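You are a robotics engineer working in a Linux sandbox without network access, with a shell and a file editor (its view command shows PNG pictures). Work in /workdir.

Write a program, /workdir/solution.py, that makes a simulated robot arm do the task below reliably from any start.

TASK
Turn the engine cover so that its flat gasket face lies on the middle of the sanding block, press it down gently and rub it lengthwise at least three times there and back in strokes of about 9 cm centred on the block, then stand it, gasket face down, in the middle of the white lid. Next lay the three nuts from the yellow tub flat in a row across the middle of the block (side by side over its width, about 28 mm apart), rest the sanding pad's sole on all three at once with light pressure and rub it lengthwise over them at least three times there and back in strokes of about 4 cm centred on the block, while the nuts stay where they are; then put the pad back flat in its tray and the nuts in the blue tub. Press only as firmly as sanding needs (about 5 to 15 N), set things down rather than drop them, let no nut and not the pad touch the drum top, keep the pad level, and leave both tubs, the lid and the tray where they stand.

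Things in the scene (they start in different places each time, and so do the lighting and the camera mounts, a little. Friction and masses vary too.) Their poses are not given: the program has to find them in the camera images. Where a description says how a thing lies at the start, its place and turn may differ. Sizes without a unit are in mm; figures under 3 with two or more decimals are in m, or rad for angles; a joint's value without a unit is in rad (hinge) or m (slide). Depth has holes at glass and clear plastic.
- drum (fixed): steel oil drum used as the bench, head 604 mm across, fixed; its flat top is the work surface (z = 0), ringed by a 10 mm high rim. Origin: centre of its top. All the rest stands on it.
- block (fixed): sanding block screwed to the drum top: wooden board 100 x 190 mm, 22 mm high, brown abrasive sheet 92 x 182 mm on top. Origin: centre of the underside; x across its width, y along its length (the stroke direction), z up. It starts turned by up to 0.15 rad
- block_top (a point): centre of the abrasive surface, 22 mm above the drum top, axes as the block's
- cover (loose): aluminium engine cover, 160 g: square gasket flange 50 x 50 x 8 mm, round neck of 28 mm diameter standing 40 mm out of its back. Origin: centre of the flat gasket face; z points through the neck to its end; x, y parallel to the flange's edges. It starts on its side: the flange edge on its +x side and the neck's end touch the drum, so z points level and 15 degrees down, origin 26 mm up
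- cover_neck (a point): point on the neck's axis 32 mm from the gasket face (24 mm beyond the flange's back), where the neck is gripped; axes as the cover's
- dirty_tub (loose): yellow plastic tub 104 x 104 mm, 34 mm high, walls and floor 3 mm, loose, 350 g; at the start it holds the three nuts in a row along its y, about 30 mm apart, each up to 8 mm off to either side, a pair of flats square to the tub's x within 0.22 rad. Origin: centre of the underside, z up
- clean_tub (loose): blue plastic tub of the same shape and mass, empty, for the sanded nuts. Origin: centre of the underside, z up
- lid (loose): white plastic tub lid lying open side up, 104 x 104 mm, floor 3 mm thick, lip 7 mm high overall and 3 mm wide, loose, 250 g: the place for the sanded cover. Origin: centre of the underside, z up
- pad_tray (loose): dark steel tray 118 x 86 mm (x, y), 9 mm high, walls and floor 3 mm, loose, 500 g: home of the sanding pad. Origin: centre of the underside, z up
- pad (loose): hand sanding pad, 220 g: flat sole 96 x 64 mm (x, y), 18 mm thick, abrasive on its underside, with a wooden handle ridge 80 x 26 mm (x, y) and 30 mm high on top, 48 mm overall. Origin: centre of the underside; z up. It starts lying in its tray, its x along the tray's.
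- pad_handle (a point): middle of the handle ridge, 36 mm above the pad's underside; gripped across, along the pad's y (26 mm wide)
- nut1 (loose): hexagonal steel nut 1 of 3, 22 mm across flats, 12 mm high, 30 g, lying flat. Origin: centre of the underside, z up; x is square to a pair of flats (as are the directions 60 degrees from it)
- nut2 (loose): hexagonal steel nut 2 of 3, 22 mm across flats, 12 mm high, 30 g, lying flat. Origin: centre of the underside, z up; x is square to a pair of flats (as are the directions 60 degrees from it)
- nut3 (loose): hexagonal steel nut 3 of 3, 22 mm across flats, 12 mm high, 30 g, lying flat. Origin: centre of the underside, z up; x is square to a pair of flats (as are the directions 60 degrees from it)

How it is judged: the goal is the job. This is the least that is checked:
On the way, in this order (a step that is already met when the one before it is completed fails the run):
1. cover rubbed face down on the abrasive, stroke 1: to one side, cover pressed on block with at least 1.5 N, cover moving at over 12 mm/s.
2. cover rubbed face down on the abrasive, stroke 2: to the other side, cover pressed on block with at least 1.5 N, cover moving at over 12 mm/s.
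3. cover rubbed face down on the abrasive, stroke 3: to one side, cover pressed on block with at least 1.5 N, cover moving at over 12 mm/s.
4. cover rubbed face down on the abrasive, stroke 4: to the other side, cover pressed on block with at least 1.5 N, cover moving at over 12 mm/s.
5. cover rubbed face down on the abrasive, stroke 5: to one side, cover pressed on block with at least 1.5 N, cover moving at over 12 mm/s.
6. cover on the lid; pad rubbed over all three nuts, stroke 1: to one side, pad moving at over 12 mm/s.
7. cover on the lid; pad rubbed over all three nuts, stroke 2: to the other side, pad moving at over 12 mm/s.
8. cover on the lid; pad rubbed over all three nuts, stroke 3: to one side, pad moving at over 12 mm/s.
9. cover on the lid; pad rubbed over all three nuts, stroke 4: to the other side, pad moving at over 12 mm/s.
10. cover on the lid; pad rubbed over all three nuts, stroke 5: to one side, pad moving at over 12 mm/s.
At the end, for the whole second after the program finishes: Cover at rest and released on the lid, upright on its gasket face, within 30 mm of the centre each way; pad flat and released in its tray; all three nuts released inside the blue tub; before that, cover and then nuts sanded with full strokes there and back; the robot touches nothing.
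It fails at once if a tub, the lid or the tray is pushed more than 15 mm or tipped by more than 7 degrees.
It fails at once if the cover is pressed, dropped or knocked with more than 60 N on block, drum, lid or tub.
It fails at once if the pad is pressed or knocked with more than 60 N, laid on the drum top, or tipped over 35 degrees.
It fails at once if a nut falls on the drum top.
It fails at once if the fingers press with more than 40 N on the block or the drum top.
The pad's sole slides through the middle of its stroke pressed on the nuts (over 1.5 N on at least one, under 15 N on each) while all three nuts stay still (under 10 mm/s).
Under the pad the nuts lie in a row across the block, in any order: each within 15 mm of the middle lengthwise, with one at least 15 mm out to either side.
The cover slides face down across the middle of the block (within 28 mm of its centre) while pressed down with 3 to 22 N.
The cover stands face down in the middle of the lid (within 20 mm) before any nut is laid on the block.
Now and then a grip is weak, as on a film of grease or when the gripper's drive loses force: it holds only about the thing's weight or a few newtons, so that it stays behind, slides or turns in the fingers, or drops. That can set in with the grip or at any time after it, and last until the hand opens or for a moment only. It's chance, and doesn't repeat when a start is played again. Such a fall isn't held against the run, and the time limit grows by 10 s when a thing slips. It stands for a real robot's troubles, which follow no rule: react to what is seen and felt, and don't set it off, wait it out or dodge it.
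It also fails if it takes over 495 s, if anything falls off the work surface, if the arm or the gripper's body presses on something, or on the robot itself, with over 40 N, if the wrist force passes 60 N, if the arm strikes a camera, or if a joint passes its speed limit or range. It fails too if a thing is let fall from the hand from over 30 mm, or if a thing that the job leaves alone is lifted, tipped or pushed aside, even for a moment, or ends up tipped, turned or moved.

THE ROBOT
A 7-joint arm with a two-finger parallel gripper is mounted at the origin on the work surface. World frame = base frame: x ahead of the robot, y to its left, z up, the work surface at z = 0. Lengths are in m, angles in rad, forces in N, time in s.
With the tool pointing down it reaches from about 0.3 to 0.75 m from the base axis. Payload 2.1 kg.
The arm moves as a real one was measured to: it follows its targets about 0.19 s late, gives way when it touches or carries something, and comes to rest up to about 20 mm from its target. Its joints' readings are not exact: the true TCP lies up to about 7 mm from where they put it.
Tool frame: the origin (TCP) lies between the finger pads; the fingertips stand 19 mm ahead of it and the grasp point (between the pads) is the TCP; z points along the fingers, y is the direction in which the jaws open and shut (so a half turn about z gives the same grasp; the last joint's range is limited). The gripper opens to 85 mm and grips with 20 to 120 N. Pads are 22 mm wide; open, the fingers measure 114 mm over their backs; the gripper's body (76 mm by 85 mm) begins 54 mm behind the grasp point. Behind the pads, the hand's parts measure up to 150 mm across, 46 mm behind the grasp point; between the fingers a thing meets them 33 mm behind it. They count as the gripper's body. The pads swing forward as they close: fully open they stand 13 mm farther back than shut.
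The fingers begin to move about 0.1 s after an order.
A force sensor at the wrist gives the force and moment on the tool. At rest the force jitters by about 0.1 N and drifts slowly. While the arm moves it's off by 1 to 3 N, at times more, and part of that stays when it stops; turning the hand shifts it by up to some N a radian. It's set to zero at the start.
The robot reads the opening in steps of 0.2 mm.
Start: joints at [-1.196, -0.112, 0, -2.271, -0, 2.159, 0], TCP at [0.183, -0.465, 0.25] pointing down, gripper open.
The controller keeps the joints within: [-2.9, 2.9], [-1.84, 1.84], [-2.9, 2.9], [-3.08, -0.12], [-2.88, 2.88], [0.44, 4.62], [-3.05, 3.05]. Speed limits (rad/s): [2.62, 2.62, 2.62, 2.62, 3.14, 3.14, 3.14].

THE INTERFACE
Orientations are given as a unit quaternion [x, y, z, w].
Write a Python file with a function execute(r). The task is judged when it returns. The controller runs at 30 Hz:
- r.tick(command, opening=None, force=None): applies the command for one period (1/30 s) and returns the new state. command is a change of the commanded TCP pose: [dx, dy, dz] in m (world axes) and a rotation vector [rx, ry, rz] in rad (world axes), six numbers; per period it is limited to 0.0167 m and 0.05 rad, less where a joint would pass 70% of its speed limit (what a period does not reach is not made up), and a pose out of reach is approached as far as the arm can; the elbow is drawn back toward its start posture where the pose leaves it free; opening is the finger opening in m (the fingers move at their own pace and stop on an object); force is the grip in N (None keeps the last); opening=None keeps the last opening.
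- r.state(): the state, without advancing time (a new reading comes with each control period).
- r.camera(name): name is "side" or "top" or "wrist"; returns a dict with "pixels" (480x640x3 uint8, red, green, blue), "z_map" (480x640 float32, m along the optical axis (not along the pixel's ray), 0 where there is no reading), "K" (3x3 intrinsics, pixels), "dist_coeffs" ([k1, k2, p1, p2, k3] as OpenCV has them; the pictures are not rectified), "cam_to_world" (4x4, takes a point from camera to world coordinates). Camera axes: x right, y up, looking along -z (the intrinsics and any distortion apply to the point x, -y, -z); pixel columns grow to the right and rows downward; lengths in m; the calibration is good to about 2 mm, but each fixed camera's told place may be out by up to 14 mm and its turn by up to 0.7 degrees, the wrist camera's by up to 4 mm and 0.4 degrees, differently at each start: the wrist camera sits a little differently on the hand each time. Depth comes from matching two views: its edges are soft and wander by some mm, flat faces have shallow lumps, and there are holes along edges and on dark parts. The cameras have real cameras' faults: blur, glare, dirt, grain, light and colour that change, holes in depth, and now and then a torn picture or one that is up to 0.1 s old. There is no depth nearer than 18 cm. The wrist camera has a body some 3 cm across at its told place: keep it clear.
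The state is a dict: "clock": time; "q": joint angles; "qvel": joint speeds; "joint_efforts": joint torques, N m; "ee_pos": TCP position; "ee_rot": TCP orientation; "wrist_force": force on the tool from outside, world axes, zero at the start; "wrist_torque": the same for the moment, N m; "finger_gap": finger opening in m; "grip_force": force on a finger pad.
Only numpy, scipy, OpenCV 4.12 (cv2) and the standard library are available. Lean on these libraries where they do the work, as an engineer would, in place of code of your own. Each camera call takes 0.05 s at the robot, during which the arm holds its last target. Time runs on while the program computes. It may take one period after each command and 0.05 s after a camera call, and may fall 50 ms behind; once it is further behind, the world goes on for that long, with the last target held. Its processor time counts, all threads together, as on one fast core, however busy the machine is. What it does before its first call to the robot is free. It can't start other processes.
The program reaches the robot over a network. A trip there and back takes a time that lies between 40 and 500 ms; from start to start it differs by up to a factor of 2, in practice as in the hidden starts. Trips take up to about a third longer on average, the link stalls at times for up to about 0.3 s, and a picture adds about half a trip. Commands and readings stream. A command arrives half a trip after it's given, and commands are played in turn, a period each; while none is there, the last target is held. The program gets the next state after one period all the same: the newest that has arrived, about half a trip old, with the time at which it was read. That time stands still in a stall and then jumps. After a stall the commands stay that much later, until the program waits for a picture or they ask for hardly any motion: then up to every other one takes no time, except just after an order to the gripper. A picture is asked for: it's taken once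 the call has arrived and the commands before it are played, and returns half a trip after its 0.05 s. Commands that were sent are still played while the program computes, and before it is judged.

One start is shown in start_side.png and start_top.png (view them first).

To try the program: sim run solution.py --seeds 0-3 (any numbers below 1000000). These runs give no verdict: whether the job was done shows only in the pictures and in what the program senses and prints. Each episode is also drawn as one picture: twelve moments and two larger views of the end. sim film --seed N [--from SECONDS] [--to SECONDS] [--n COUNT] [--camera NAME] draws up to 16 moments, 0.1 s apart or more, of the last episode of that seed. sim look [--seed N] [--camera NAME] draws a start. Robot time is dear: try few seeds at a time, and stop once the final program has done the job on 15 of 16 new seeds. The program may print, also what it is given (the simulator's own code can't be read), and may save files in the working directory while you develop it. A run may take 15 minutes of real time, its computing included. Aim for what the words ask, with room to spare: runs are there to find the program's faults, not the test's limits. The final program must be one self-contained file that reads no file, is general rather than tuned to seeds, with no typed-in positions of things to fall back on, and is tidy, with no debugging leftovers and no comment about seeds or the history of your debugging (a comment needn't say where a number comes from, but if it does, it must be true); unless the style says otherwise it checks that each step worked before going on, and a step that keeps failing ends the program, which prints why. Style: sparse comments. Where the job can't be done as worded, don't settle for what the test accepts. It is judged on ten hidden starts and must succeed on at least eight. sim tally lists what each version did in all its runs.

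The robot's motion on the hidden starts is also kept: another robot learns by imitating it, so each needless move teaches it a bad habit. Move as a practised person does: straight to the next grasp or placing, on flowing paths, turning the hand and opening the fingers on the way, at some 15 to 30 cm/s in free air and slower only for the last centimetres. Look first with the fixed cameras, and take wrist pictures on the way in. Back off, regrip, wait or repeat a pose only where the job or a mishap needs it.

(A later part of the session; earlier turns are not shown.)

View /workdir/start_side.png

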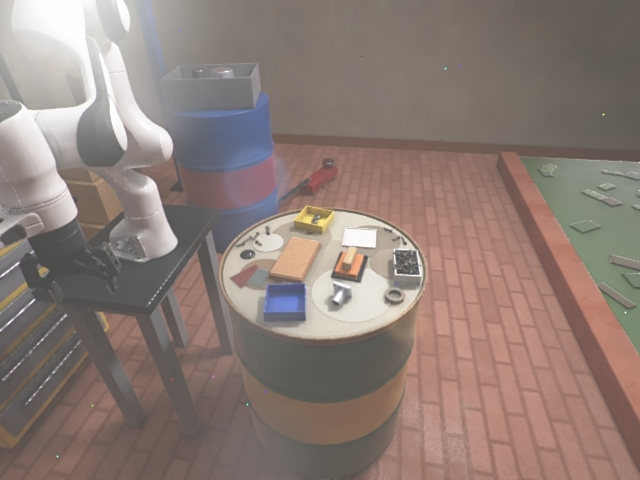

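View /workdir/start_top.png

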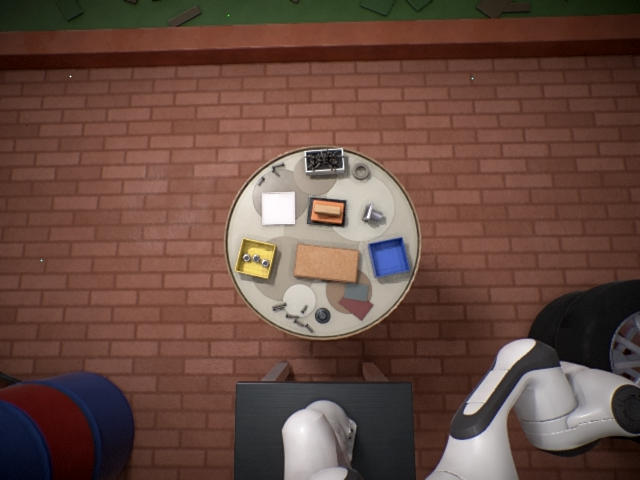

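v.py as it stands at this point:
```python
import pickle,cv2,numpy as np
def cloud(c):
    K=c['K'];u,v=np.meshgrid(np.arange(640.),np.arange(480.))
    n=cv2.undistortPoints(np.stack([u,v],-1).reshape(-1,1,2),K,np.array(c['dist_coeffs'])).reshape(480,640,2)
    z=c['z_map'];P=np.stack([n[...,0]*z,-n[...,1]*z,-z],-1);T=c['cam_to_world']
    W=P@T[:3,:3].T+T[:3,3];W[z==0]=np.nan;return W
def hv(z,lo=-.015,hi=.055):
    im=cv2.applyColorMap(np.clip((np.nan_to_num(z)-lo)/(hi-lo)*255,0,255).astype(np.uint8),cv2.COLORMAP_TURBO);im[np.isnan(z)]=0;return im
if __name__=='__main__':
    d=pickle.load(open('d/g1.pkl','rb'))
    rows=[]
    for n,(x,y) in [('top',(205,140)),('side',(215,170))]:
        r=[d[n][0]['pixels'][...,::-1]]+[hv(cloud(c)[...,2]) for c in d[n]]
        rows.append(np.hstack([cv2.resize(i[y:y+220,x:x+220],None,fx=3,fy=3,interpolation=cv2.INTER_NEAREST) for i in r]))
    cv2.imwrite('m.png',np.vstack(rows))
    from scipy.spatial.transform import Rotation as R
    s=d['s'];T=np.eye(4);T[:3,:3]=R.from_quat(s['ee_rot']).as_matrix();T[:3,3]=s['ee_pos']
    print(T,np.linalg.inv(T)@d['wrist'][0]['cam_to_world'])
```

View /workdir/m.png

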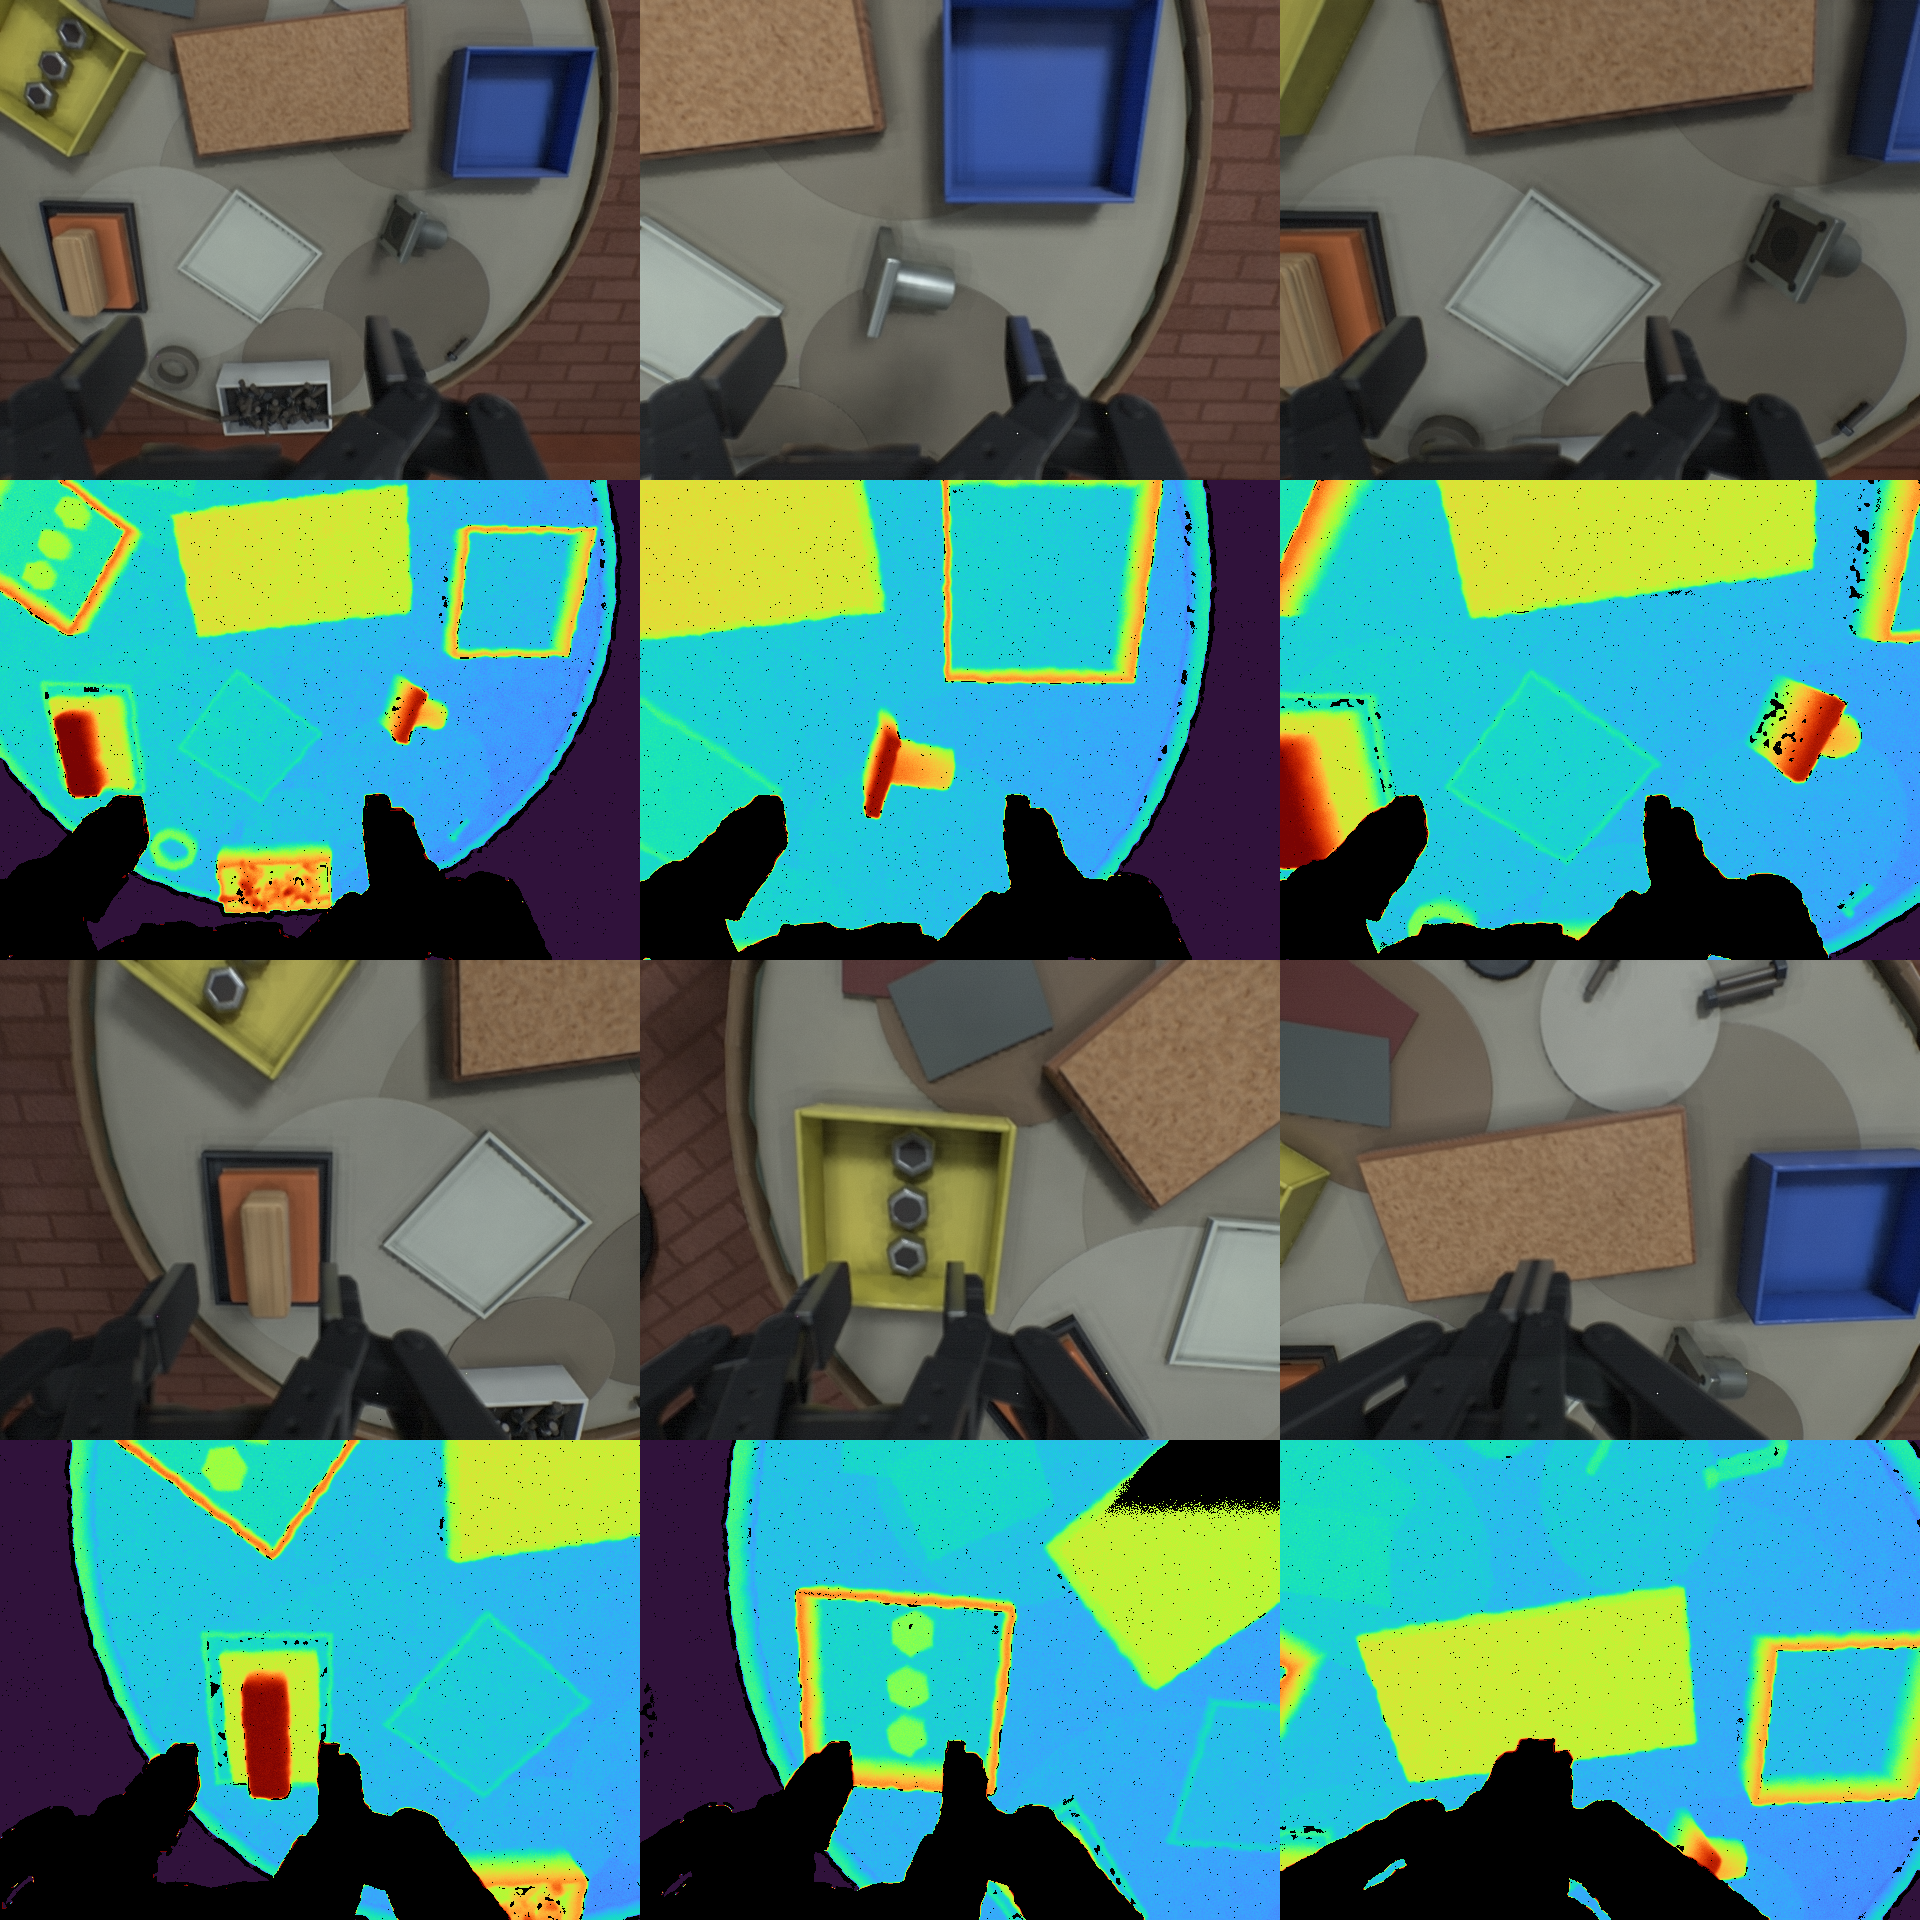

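```bash
cd /workdir; cat > kin.py <<'E'
import numpy as np
from scipy.spatial.transform import Rotation as R
DH=[(0,.333,0),(0,0,-np.pi/2),(0,.316,np.pi/2),(.0825,0,np.pi/2),(-.0825,.384,-np.pi/2),(0,0,np.pi/2),(.088,0,np.pi/2)]
TOOL=np.eye(4)
def fk(q):
    T=np.eye(4);Z=[];O=[]
    for (a,d,al),t in zip(DH,q):
        ca,sa,c,s=np.cos(al),np.sin(al),np.cos(t),np.sin(t)
        T=T@np.array([[c,-s,0,a],[s*ca,c*ca,-sa,-sa*d],[s*sa,c*sa,ca,ca*d],[0,0,0,1]])
        Z.append(T[:3,2]);O.append(T[:3,3])
    T=T@TOOL;Z=np.array(Z);O=np.array(O)
    return T,np.vstack([np.cross(Z,T[:3,3]-O).T,Z.T])
def pose(s):
    T=np.eye(4);T[:3,:3]=R.from_quat(s['ee_rot']).as_matrix();T[:3,3]=s['ee_pos'];return T
E
cat > p2.py <<'E'
from v import *
import kin
from kin import *
L,pics=pickle.load(open('d/ex1.pkl','rb'))
np.set_printoptions(precision=4,suppress=True,linewidth=200)
for i in (0,300,500,1200): print(np.linalg.inv(fk(L[i][2]['q'])[0])@pose(L[i][2]))
for c in pics: print((np.linalg.inv(pose(c['s']))@c['cam_to_world'])[:3].ravel(), c['s']['clock'])
kin.TOOL=np.linalg.inv(fk(L[0][2]['q'])[0])@pose(L[0][2])
q0=L[0][2]['q'].copy();q=q0.copy();QD=[]
for p,qu,s,_ in L:
    for k in range(2):
        T,J=fk(q);e=np.r_[p-T[:3,3],(R.from_quat(qu)*R.from_matrix(T[:3,:3]).inv()).as_rotvec()]
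        Ji=np.linalg.pinv(J);q=q+Ji@e+(np.eye(7)-Ji@J)@(q0-q)*.02
    QD.append(q)
np.set_printoptions(precision=1)
for i in list(range(90,540,15))+list(range(540,1470,30)):
    s=L[i][2];print(i,'q',np.round(s['q']*100),'e',(s['q']-QD[max(i-15,0)])*1e3,'tau',s['joint_efforts'])
E
python3 p2.py
```

```text
[[ 1.      0.      0.     -0.    ]
 [-0.      1.     -0.     -0.    ]
 [ 0.      0.      1.      0.2614]
 [ 0.      0.      0.      1.    ]]
[[ 1.     -0.     -0.     -0.    ]
 [ 0.      1.     -0.     -0.    ]
 [ 0.      0.      1.      0.2614]
 [ 0.      0.      0.      1.    ]]
[[ 1.     -0.     -0.     -0.    ]
 [ 0.      1.     -0.     -0.    ]
 [ 0.      0.      1.      0.2614]
 [ 0.      0.      0.      1.    ]]
[[ 1.     -0.      0.     -0.    ]
 [ 0.      1.     -0.     -0.    ]
 [-0.      0.      1.      0.2614]
 [ 0.      0.      0.      1.    ]]
[ 0.0145 -0.9468 -0.3215 -0.0922 -0.9999 -0.0126 -0.0081 -0.0196  0.0036  0.3216 -0.9469 -0.1246] 4.1
[ 0.0007 -0.9463 -0.3232 -0.0852 -1.     -0.0007 -0.0002 -0.0234 -0.      0.3232 -0.9463 -0.1231] 6.4167
[ 0.001  -0.9465 -0.3228 -0.0852 -1.     -0.0015  0.0013 -0.0235 -0.0017  0.3228 -0.9465 -0.1233] 9.9333
[ 0.0006 -0.9463 -0.3232 -0.0852 -1.     -0.0004 -0.0009 -0.0235  0.0007  0.3232 -0.9463 -0.1231] 13.1083
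[ 0.0007 -0.9464 -0.323  -0.0852 -1.     -0.0001 -0.0018 -0.0234  0.0017  0.323  -0.9464 -0.1231] 16.375
[ 0.0003 -0.9463 -0.3233 -0.0852 -1.      0.0002 -0.0014 -0.0235  0.0014  0.3233 -0.9463 -0.1231] 19.8417
[ 0.0007 -0.9463 -0.3232 -0.0852 -1.     -0.0005 -0.0007 -0.0235  0.0005  0.3232 -0.9463 -0.1231] 23.4
90 q [ -71.  -28.   30. -243.    8.  216.   -1.] e [   6.2  -91.2 -158.4 -103.7  -17.3   -2.5   13.9] tau [  0.  -19.1  -2.2  24.7   1.4   3.2   0.1]
105 q [ -36.    5.   37. -209.   -1.  216.   -0.] e [ 267.4   59.6 -206.    55.2  -11.8   17.7  -22.6] tau [  0.5 -31.    0.1  24.8   0.    1.8   0.3]
120 q [ -36.    5.   36. -209.   -1.  216.   -0.] e [ 225.5  -21.7 -234.1  -28.6   42.2   35.5  -40.1] tau [  0.6 -30.8   0.2  24.8   0.    1.7   0.2]
135 q [ -34.    5.   34. -209.   -1.  216.   -0.] e [ 247.2  -21.5 -256.2  -28.3   41.6   35.5  -39.7] tau [  0.6 -31.3   0.2  24.8   0.2   1.7   0.3]
150 q [ -21.    5.   22. -209.   -1.  216.   -0.] e [ 365.9  -21.3 -375.4  -27.    41.3   35.5  -39.5] tau [  0.5 -32.6  -0.1  24.8   0.5   1.7   0.3]
165 q [ -21.    5.   22. -209.   -1.  216.   -0.] e [ 364.7  -21.6 -374.5  -26.8   41.4   35.   -39.9] tau [  0.5 -32.5  -0.2  24.8   0.5   1.7   0.2]
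180 q [ -18.    7.   20. -209.   -1.  216.    1.] e [ 341.8  -84.3 -403.1   -7.1  100.   -45.2 -130.7] tau [  1.3 -31.5   0.6  23.4   0.2   3.2   0.5]
195 q [  -8.   18.   20. -209.   -3.  225.   12.] e [ 305.2 -135.8 -379.1  -22.3  202.5  -62.9 -208.5] tau [  0.5 -35.3   1.   22.3  -0.    3.2   0.4]
210 q [   3.   31.   19. -208.   -6.  237.   24.] e [ 318.8  -83.6 -343.4  -39.8  215.4    7.3 -169.7] tau [ -0.2 -39.4   1.   22.9  -0.    3.3   0.4]
225 q [   6.   33.   16. -206.   -6.  238.   25.] e [ 340.2  -54.4 -356.9  -21.2  203.6   14.6 -152.6] tau [  0.7 -39.6   1.5  22.2   0.4   3.2   0.4]
240 q [  11.   33.   11. -206.   -6.  238.   25.] e [ 376.4  -52.6 -393.2  -19.2  198.4   13.8 -149.1] tau [  0.5 -40.    1.   22.3   1.3   3.2   0.2]
255 q [  11.   33.   10. -206.   -6.  238.   25.] e [ 416.2  -43.8 -389.8  -10.2  187.6    8.9  -90.9] tau [ -1.4 -40.3  -0.3  22.    1.4   3.1  -0.4]
270 q [   4.   33.    4. -206.   -4.  238.   11.] e [ 471.5  -45.9 -418.7  -22.5  193.3   11.6  -52.3] tau [ -0.6 -40.7   0.5  22.3   1.3   3.2  -0.5]
285 q [  -4.   34.    0. -205.   -2.  238.   -1.] e [ 428.8  -53.6 -437.   -30.3  208.8   18.7 -118.8] tau [  0.  -40.    0.5  22.3   1.3   2.8  -0.4]
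300 q [  -5.   34.   -0. -204.   -2.  238.   -2.] e [ 421.8  -48.6 -438.7  -25.1  210.    18.7 -127.9] tau [ -0.2 -40.3   0.4  22.4   1.3   2.9  -0.4]
315 q [  -5.   34.   -0. -204.   -2.  238.   -2.] e [ 421.8  -48.6 -438.7  -24.9  210.    18.7 -127.9] tau [ -0.1 -40.3   0.5  22.4   1.3   2.9  -0.4]
330 q [  -5.   34.   -0. -204.   -2.  238.   -4.] e [ 473.   -45.6 -427.1  -40.4  198.9   35.1  -58.1] tau [ -2.5 -40.5  -1.6  22.7   1.3   2.7  -0.5]
345 q [ -16.   35.   -4. -201.   -0.  237.  -18.] e [ 467.9  -60.4 -429.   -79.5  200.9   76.1  -54.3] tau [ -0.2 -40.7  -0.1  22.9   1.3   1.6  -0.5]
360 q [ -24.   37.   -5. -194.    1.  233.  -29.] e [ 402.8  -42.9 -434.1  -38.4  207.9   52.  -122.9] tau [  0.6 -42.    0.6  23.1   1.3   1.6  -0.5]
375 q [ -24.   38.   -5. -194.    1.  233.  -29.] e [ 398.6  -38.7 -427.8  -33.8  207.5   51.  -123.4] tau [ -0.9 -42.3   0.7  23.3   0.9   1.6  -0.4]
390 q [ -24.   38.   -5. -194.    1.  233.  -29.] e [ 398.3  -38.1 -427.2  -33.   207.1   50.5 -123.9] tau [ -0.9 -42.3   0.7  23.4   0.9   1.6  -0.4]
405 q [ -25.   38.   -5. -195.    1.  233.  -26.] e [ 410.9   48.1 -408.8  114.7  173.5  -32.4 -229.8] tau [ -0.9 -44.3  -0.7  20.5   1.3   2.7   0.4]
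420 q [ -26.   30.   -8. -214.    2.  242.   -5.] e [ 442.6   91.4 -415.4  160.9  126.4  -74.7 -223.7] tau [ -0.7 -40.7  -0.9  20.    1.3   3.2   0.4]
435 q [ -28.   19.  -11. -235.    2.  252.   15.] e [ 455.5   39.8 -440.2   59.2  104.7  -30.5 -124.3] tau [ -0.6 -35.6  -0.6  19.1   1.    3.2   0.4]
450 q [ -28.   17.  -11. -238.    2.  253.   18.] e [ 458.9   17.4 -451.    26.2  107.8  -17.6  -98.1] tau [ -0.9 -34.7   0.4  18.4   0.9   3.2   0.5]
465 q [ -31.   17.   -9. -238.    2.  253.   18.] e [ 442.    17.1 -435.2   26.2  109.4  -17.3  -98.1] tau [ -0.9 -34.7   0.6  18.4   0.6   3.2   0.5]
480 q [ -31.   17.   -7. -238.    2.  253.   18.] e [ 425.9   42.1 -456.8   52.9   99.7  -20.4  -65.9] tau [ -0.1 -34.9   0.7  18.3   0.2   3.2   0.2]
495 q [ -27.   12.    1. -244.    1.  253.   16.] e [ 384.6   73.4 -494.5   73.8   44.8  -16.8   28.1] tau [  0.9 -33.1   1.2  18.2  -0.2   3.2  -0.5]
510 q [ -15.    5.   11. -250.    1.  253.   10.] e [ 420.4   39.9 -496.1   28.9   15.     0.2   41.9] tau [ -0.2 -30.1   0.3  18.4  -0.    2.7  -0.5]
525 q [  -9.    3.   13. -250.    1.  253.    6.] e [ 484.2   25.4 -480.5   19.9   14.     2.3   11.4] tau [  0.2 -29.8  -0.4  18.5  -0.    2.5  -0.4]
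540 q [  -5.    3.   10. -250.    1.  253.    6.] e [ 518.9   25.4 -516.6   19.7   14.1    2.3    8. ] tau [  0.5 -30.   -0.5  18.5  -0.1   2.5  -0.5]
570 q [  -4.    3.    9. -250.    1.  253.    6.] e [ 534.5    5.3 -530.2   -1.7   34.2    7.5   -5.9] tau [  0.5 -29.8  -0.5  19.9  -0.1   2.6  -0.5]
600 q [  -2.    3.    6. -250.    1.  253.    6.] e [ 555.4   -0.7 -550.9   -1.9   40.     9.1   -9.9] tau [  0.5 -29.   -0.5  19.9  -0.1   2.5  -0.5]
630 q [  -0.    3.    5. -250.    1.  253.    6.] e [ 571.    29.1 -569.    23.8   10.4    1.5   10.6] tau [  0.5 -30.1  -0.5  18.5  -0.    2.5  -0.4]
660 q [   1.    1.    4. -253.    1.  253.    6.] e [ 579.4   38.8 -581.    28.6  -24.3   -5.9   34.6] tau [  0.6 -29.2  -0.6  18.5   0.    2.8  -0.4]
690 q [   1.    0.    3. -254.    1.  253.    6.] e [ 590.8   -2.6 -588.1  -13.7   12.1    1.9    9.4] tau [  0.6 -28.3  -0.6  20.4  -0.    2.9  -0.5]
720 q [   3.    0.    3. -253.    1.  253.    6.] e [ 593.1   -6.2 -600.7  -11.9   15.9    2.7  -13.5] tau [  0.5 -27.9  -0.4  20.4   0.1   2.8  -0.1]
750 q [   4.    0.    3. -253.    1.  253.    6.] e [ 609.5   -5.4 -598.   -10.6   15.1    2.6   -4.6] tau [  0.2 -27.9  -0.7  20.4   0.2   2.8   0.1]
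780 q [   4.    0.    1. -253.    1.  253.    6.] e [ 619.4   -4.1 -607.4   -9.2   13.6    2.2   16. ] tau [ -0.4 -28.   -0.7  20.3   0.    2.8  -0.4]
810 q [   4.    0.   -1. -253.    1.  253.    4.] e [ 624.1   -3.4 -616.8   -8.5   12.9    2.1   11.5] tau [ -0.8 -27.9  -0.4  20.2   0.1   2.8  -0.4]
840 q [   4.    0.   -0. -253.    1.  253.    4.] e [ 614.5   -4.5 -620.6   -9.7   14.     2.4  -12.9] tau [  0.6 -27.9   0.8  20.2   0.1   2.7  -0. ]
870 q [   4.    0.   -0. -253.    1.  253.    4.] e [ 613.8   27.3 -621.2   -7.8  -17.5   34.2   10. ] tau [  0.6 -29.4   0.8  20.5   0.1   2.   -0. ]
900 q [   4.   -0.   -0. -253.    1.  253.    4.] e [ 615.8   -4.3 -620.8   -2.6    6.3    9.8   -7.3] tau [  0.5 -27.4   0.7  19.3   0.2   2.1  -0. ]
930 q [   4.    1.   -0. -253.    1.  253.    4.] e [ 616.3  -17.7 -618.5    1.1   34.   -15.5  -27.2] tau [  0.5 -27.2   0.6  18.9   0.1   2.8  -0. ]
960 q [   4.    3.   -0. -253.    1.  254.    4.] e [ 615.7   -3.7 -617.1    1.8   40.1  -12.3  -31.6] tau [  0.6 -28.3   0.5  19.2   0.1   3.1  -0. ]
990 q [   4.    2.   -0. -253.    1.  254.    4.] e [ 616.4   -6.1 -618.1    1.6   35.2   -8.1  -28.1] tau [  0.5 -29.1   0.5  19.7   0.1   2.7  -0.1]
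1020 q [   4.   12.   -0. -253.    1.  264.    4.] e [ 588.7  -35.  -567.6    0.3  191.2  -17.6 -139.9] tau [  0.6 -29.9   0.6  17.3   0.1   3.2   0. ]
1050 q [   4.   13.   -0. -253.    1.  265.    4.] e [ 580.1  -39.8 -557.3   -0.1  199.9  -19.9 -146.2] tau [  0.5 -29.2   0.6  17.    0.    3.3  -0. ]
1080 q [   4.   16.   -0. -253.    1.  268.    4.] e [ 559.7  -46.1 -528.7   -3.   244.2  -17.2 -178. ] tau [  0.6 -30.    0.6  16.6  -0.    3.2  -0. ]
1110 q [   4.   19.   -0. -253.    1.  271.    4.] e [ 534.1  -49.9 -495.1   -7.3  285.5  -12.4 -207.9] tau [  0.5 -30.5   0.6  16.3  -0.    3.3  -0. ]
1140 q [   4.   21.   -0. -253.    1.  273.    4.] e [ 504.8  -67.6 -458.   -13.   323.3  -21.5 -235.4] tau [  0.5 -29.    0.7  15.4  -0.    3.4  -0.1]
1170 q [   4.   21.   -0. -253.    1.  273.    4.] e [ 474.1  -99.4 -420.7  -20.6  354.1  -43.7 -258.1] tau [  0.6 -25.9   0.7  14.1  -0.1   3.7  -0.1]
1200 q [   4.   21.   -0. -253.    1.  273.    4.] e [ 468.1  -98.6 -416.   -20.9  349.9  -43.3 -255.8] tau [  0.5 -25.3   0.6  13.9  -0.1   3.8  -0. ]
1230 q [   5.   21.   -1. -253.   -2.  273.    6.] e [ 411.  -106.  -432.5  -31.4  337.5  -37.3 -316.7] tau [  7.8 -25.4   7.5  14.7   0.1   3.7   0.5]
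1260 q [  10.   21.   -0. -253.   -1.  276.   11.] e [ 548.9  -90.5 -413.5  -17.8  325.2  -17.  -157.6] tau [ -5.1 -25.   -3.3  13.    1.    2.5  -0.5]
1290 q [  -1.   22.   -1. -253.    0.  277.   -2.] e [ 448.7  -88.5 -418.1  -17.5  338.9   -9.2 -267.5] tau [  1.  -25.1   0.9  12.8   0.4   2.3  -0. ]
1320 q [  10.   22.    0. -253.   -0.  277.   10.] e [ 457.3  -94.9 -422.3  -26.4  350.1    1.1 -283.1] tau [  1.6 -25.2   2.3  13.2  -0.1   2.1   0.4]
1350 q [  10.   22.    0. -253.   -0.  277.   10.] e [ 521.1  -86.7 -412.2  -15.   338.3   -5.4 -194.1] tau [ -4.1 -25.2  -3.1  12.4   0.7   2.1  -0.5]
1380 q [   7.   22.   -0. -253.   -0.  277.    7.] e [ 497.8  -79.3 -419.4  -13.2  331.4   -0.2 -210. ] tau [ -2.8 -25.7  -2.   12.6   0.5   2.   -0.4]
1410 q [   7.   22.   -0. -253.   -0.  277.    7.] e [ 547.   -10.7 -483.9   -1.4  256.    51.9 -154.9] tau [ -2.6 -31.2  -1.8  14.9   0.5   1.4  -0.4]
1440 q [   5.   17.   -0. -253.   -0.  271.    6.] e [ 585.1   18.6 -555.2    5.2  162.8   55.1  -97. ] tau [ -0.8 -32.3  -0.2  16.8   0.3   1.6  -0.4]
```

```bash
cd /workdir; sed -i 's/^TOOL=np.eye(4)/TOOL=np.eye(4);TOOL[2,3]=.2614/' kin.py; cat > p3.py <<'E'
from v import *
from kin import *
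L,pics=pickle.load(open('d/ex1.pkl','rb'))
np.set_printoptions(precision=2,suppress=True,linewidth=200)
def frames(q):
    T=np.eye(4);out=[]
    for (a,d,al),t in zip(DH,q):
        ca,sa,c,s=np.cos(al),np.sin(al),np.cos(t),np.sin(t)
        T=T@np.array([[c,-s,0,a],[s*ca,c*ca,-sa,-sa*d],[s*sa,c*sa,ca,ca*d],[0,0,0,1]]);out.append(T)
    return out
def Yg(q):
    F=frames(q);Y=np.zeros((7,28));g=np.array([0,0,9.81])
    for l in range(7):
        for j in range(l+1):
            z=F[j][:3,2];Y[j,4*l]=z@np.cross(F[l][:3,3]-F[j][:3,3],g)
            for k in range(3):Y[j,4*l+1+k]=z@np.cross(F[l][:3,k],g)
    return Y
pre=[(fk(s['q']),Yg(s['q'])) for _,_,s,_ in L]
for dl in (12,15,17,19,21):
  A=[];b=[]
  for i in range(700,1470):
    s=L[i][2];(T,J),Y=pre[i];p,qu=L[i-dl][:2]
    e=np.r_[p-T[:3,3],(R.from_quat(qu)*R.from_matrix(T[:3,:3]).inv()).as_rotvec()]
    if np.abs(s['qvel']).max()>.02 or 1190<i<1360: continue
    dq=np.linalg.pinv(J)@e
    A.append(np.c_[np.diag(dq),J[:3].T@e[:3],J[3:].T@e[3:],Y]);b.append(s['joint_efforts'])
  A=np.vstack(A);b=np.concatenate(b);x=np.linalg.lstsq(A,b,rcond=1e-6)[0]
  print(dl,x[:9],(A@x-b).reshape(-1,7).std(0))
for i in range(1010,1060,2): print(i,L[i][2]['qvel']*100,L[i][2]['joint_efforts'])
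E
python3 p3.py
```

```text
12 [ 88.45  36.64  86.08   1.94 213.47  16.66  10.35 194.72   7.33] [0.33 0.59 0.28 0.31 0.11 0.13 0.06]
15 [ 76.44  38.61  89.88   6.38 151.79  20.52   9.41 258.48  12.75] [0.26 0.37 0.24 0.22 0.08 0.09 0.04]
17 [ 70.14  39.9   92.43   8.77 119.42  22.59   9.05 291.96  16.34] [0.22 0.23 0.22 0.17 0.07 0.07 0.03]
19 [ 67.02  41.64  96.27   9.65  99.94  23.91   9.04 311.03  19.37] [0.19 0.16 0.21 0.15 0.07 0.08 0.04]
21 [ 67.4   43.9  101.11   8.76  94.74  24.42   9.42 314.15  21.41] [0.17 0.23 0.22 0.18 0.07 0.1  0.05]
1010 [ 0.02 17.32 -0.03  0.09 -0.01 16.1   0.01] [  0.57 -29.3    0.57  17.62   0.06   3.29   0.  ]
1012 [-0.01 15.53 -0.04 -0.05 -0.03 14.85 -0.02] [  0.58 -29.46   0.6   17.48  -0.     3.23  -0.02]
1014 [ 0.05 14.15  0.02 -0.05  0.05 13.51  0.03] [  0.57 -29.72   0.64  17.47  -0.01   3.25  -0.03]
1016 [ 0.08 10.53  0.01 -0.05 -0.02  8.77 -0.05] [  0.56 -30.27   0.58  17.71   0.06   3.3   -0.04]
1018 [ 0.07  6.31 -0.01  0.    0.02  4.72  0.03] [  0.57 -30.34   0.63  17.69   0.07   3.28  -0.03]
1020 [-0.06  3.64 -0.02  0.04  0.07  3.73 -0.05] [  0.55 -29.89   0.59  17.34   0.06   3.22   0.  ]
1022 [-0.09  2.14  0.03  0.05  0.03  2.56  0.06] [  0.62 -29.73   0.58  17.26   0.04   3.18   0.  ]
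1024 [ 0.09  0.51  0.07 -0.12  0.07  0.77 -0.03] [  0.51 -29.64   0.64  17.27   0.02   3.21  -0.02]
1026 [-0.01  0.06 -0.04  0.06  0.04  0.14 -0.08] [  0.55 -29.65   0.7   17.26   0.02   3.24  -0.07]
1028 [-0.04 -0.   -0.02 -0.04  0.1   0.17  0.04] [  0.55 -29.67   0.66  17.21   0.05   3.25  -0.  ]
1030 [-0.04 -0.   -0.02 -0.04  0.1   0.17  0.04] [  0.55 -29.67   0.66  17.21   0.05   3.25  -0.  ]
1032 [ 0.04 -0.09  0.02 -0.02  0.08 -0.03 -0.07] [  0.52 -29.62   0.58  17.23   0.04   3.21   0.01]
1034 [ 0.09 -0.06  0.08 -0.01  0.1  -0.06  0.1 ] [  0.56 -29.6    0.64  17.22   0.01   3.26  -0.05]
1036 [0.06 0.01 0.05 0.08 0.07 0.02 0.09] [  0.58 -29.61   0.61  17.22   0.02   3.25  -0.  ]
1038 [0.06 0.01 0.05 0.08 0.07 0.02 0.09] [  0.58 -29.61   0.61  17.22   0.02   3.25  -0.  ]
1040 [-0.05 -0.05 -0.04 -0.03  0.04 -0.03 -0.13] [  0.58 -29.66   0.55  17.17   0.02   3.22   0.02]
1042 [ 0.06  0.09 -0.07  0.05  0.03  0.02 -0.03] [  0.53 -29.64   0.59  17.25   0.07   3.24  -0.02]
1044 [-0.04 -0.06  0.   -0.    0.01 -0.03 -0.05] [  0.54 -29.61   0.63  17.21   0.05   3.19  -0.04]
1046 [ 0.09  0.03  0.01 -0.04 -0.01  0.16 -0.01] [  0.55 -29.57   0.61  17.16   0.02   3.24  -0.05]
1048 [-0.07  0.17 -0.08  0.02 -0.07  0.63 -0.03] [  0.59 -29.37   0.68  17.06   0.09   3.26  -0.  ]
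1050 [-0.12  0.66  0.06  0.01 -0.05  1.13 -0.07] [  0.52 -29.24   0.63  17.03   0.01   3.26  -0.02]
1052 [-0.12  0.66  0.06  0.01 -0.05  1.13 -0.07] [  0.52 -29.24   0.63  17.03   0.01   3.26  -0.02]
1054 [ 0.09  1.19 -0.12 -0.01 -0.02  1.68 -0.01] [  0.53 -29.19   0.54  16.98   0.05   3.23  -0.03]
1056 [ 0.    2.07  0.04 -0.06  0.03  2.42  0.07] [  0.51 -29.28   0.66  16.91   0.03   3.24  -0.03]
1058 [-0.03  3.64 -0.08 -0.   -0.03  3.48  0.08] [  0.54 -29.5    0.67  16.85   0.05   3.27  -0.07]
```

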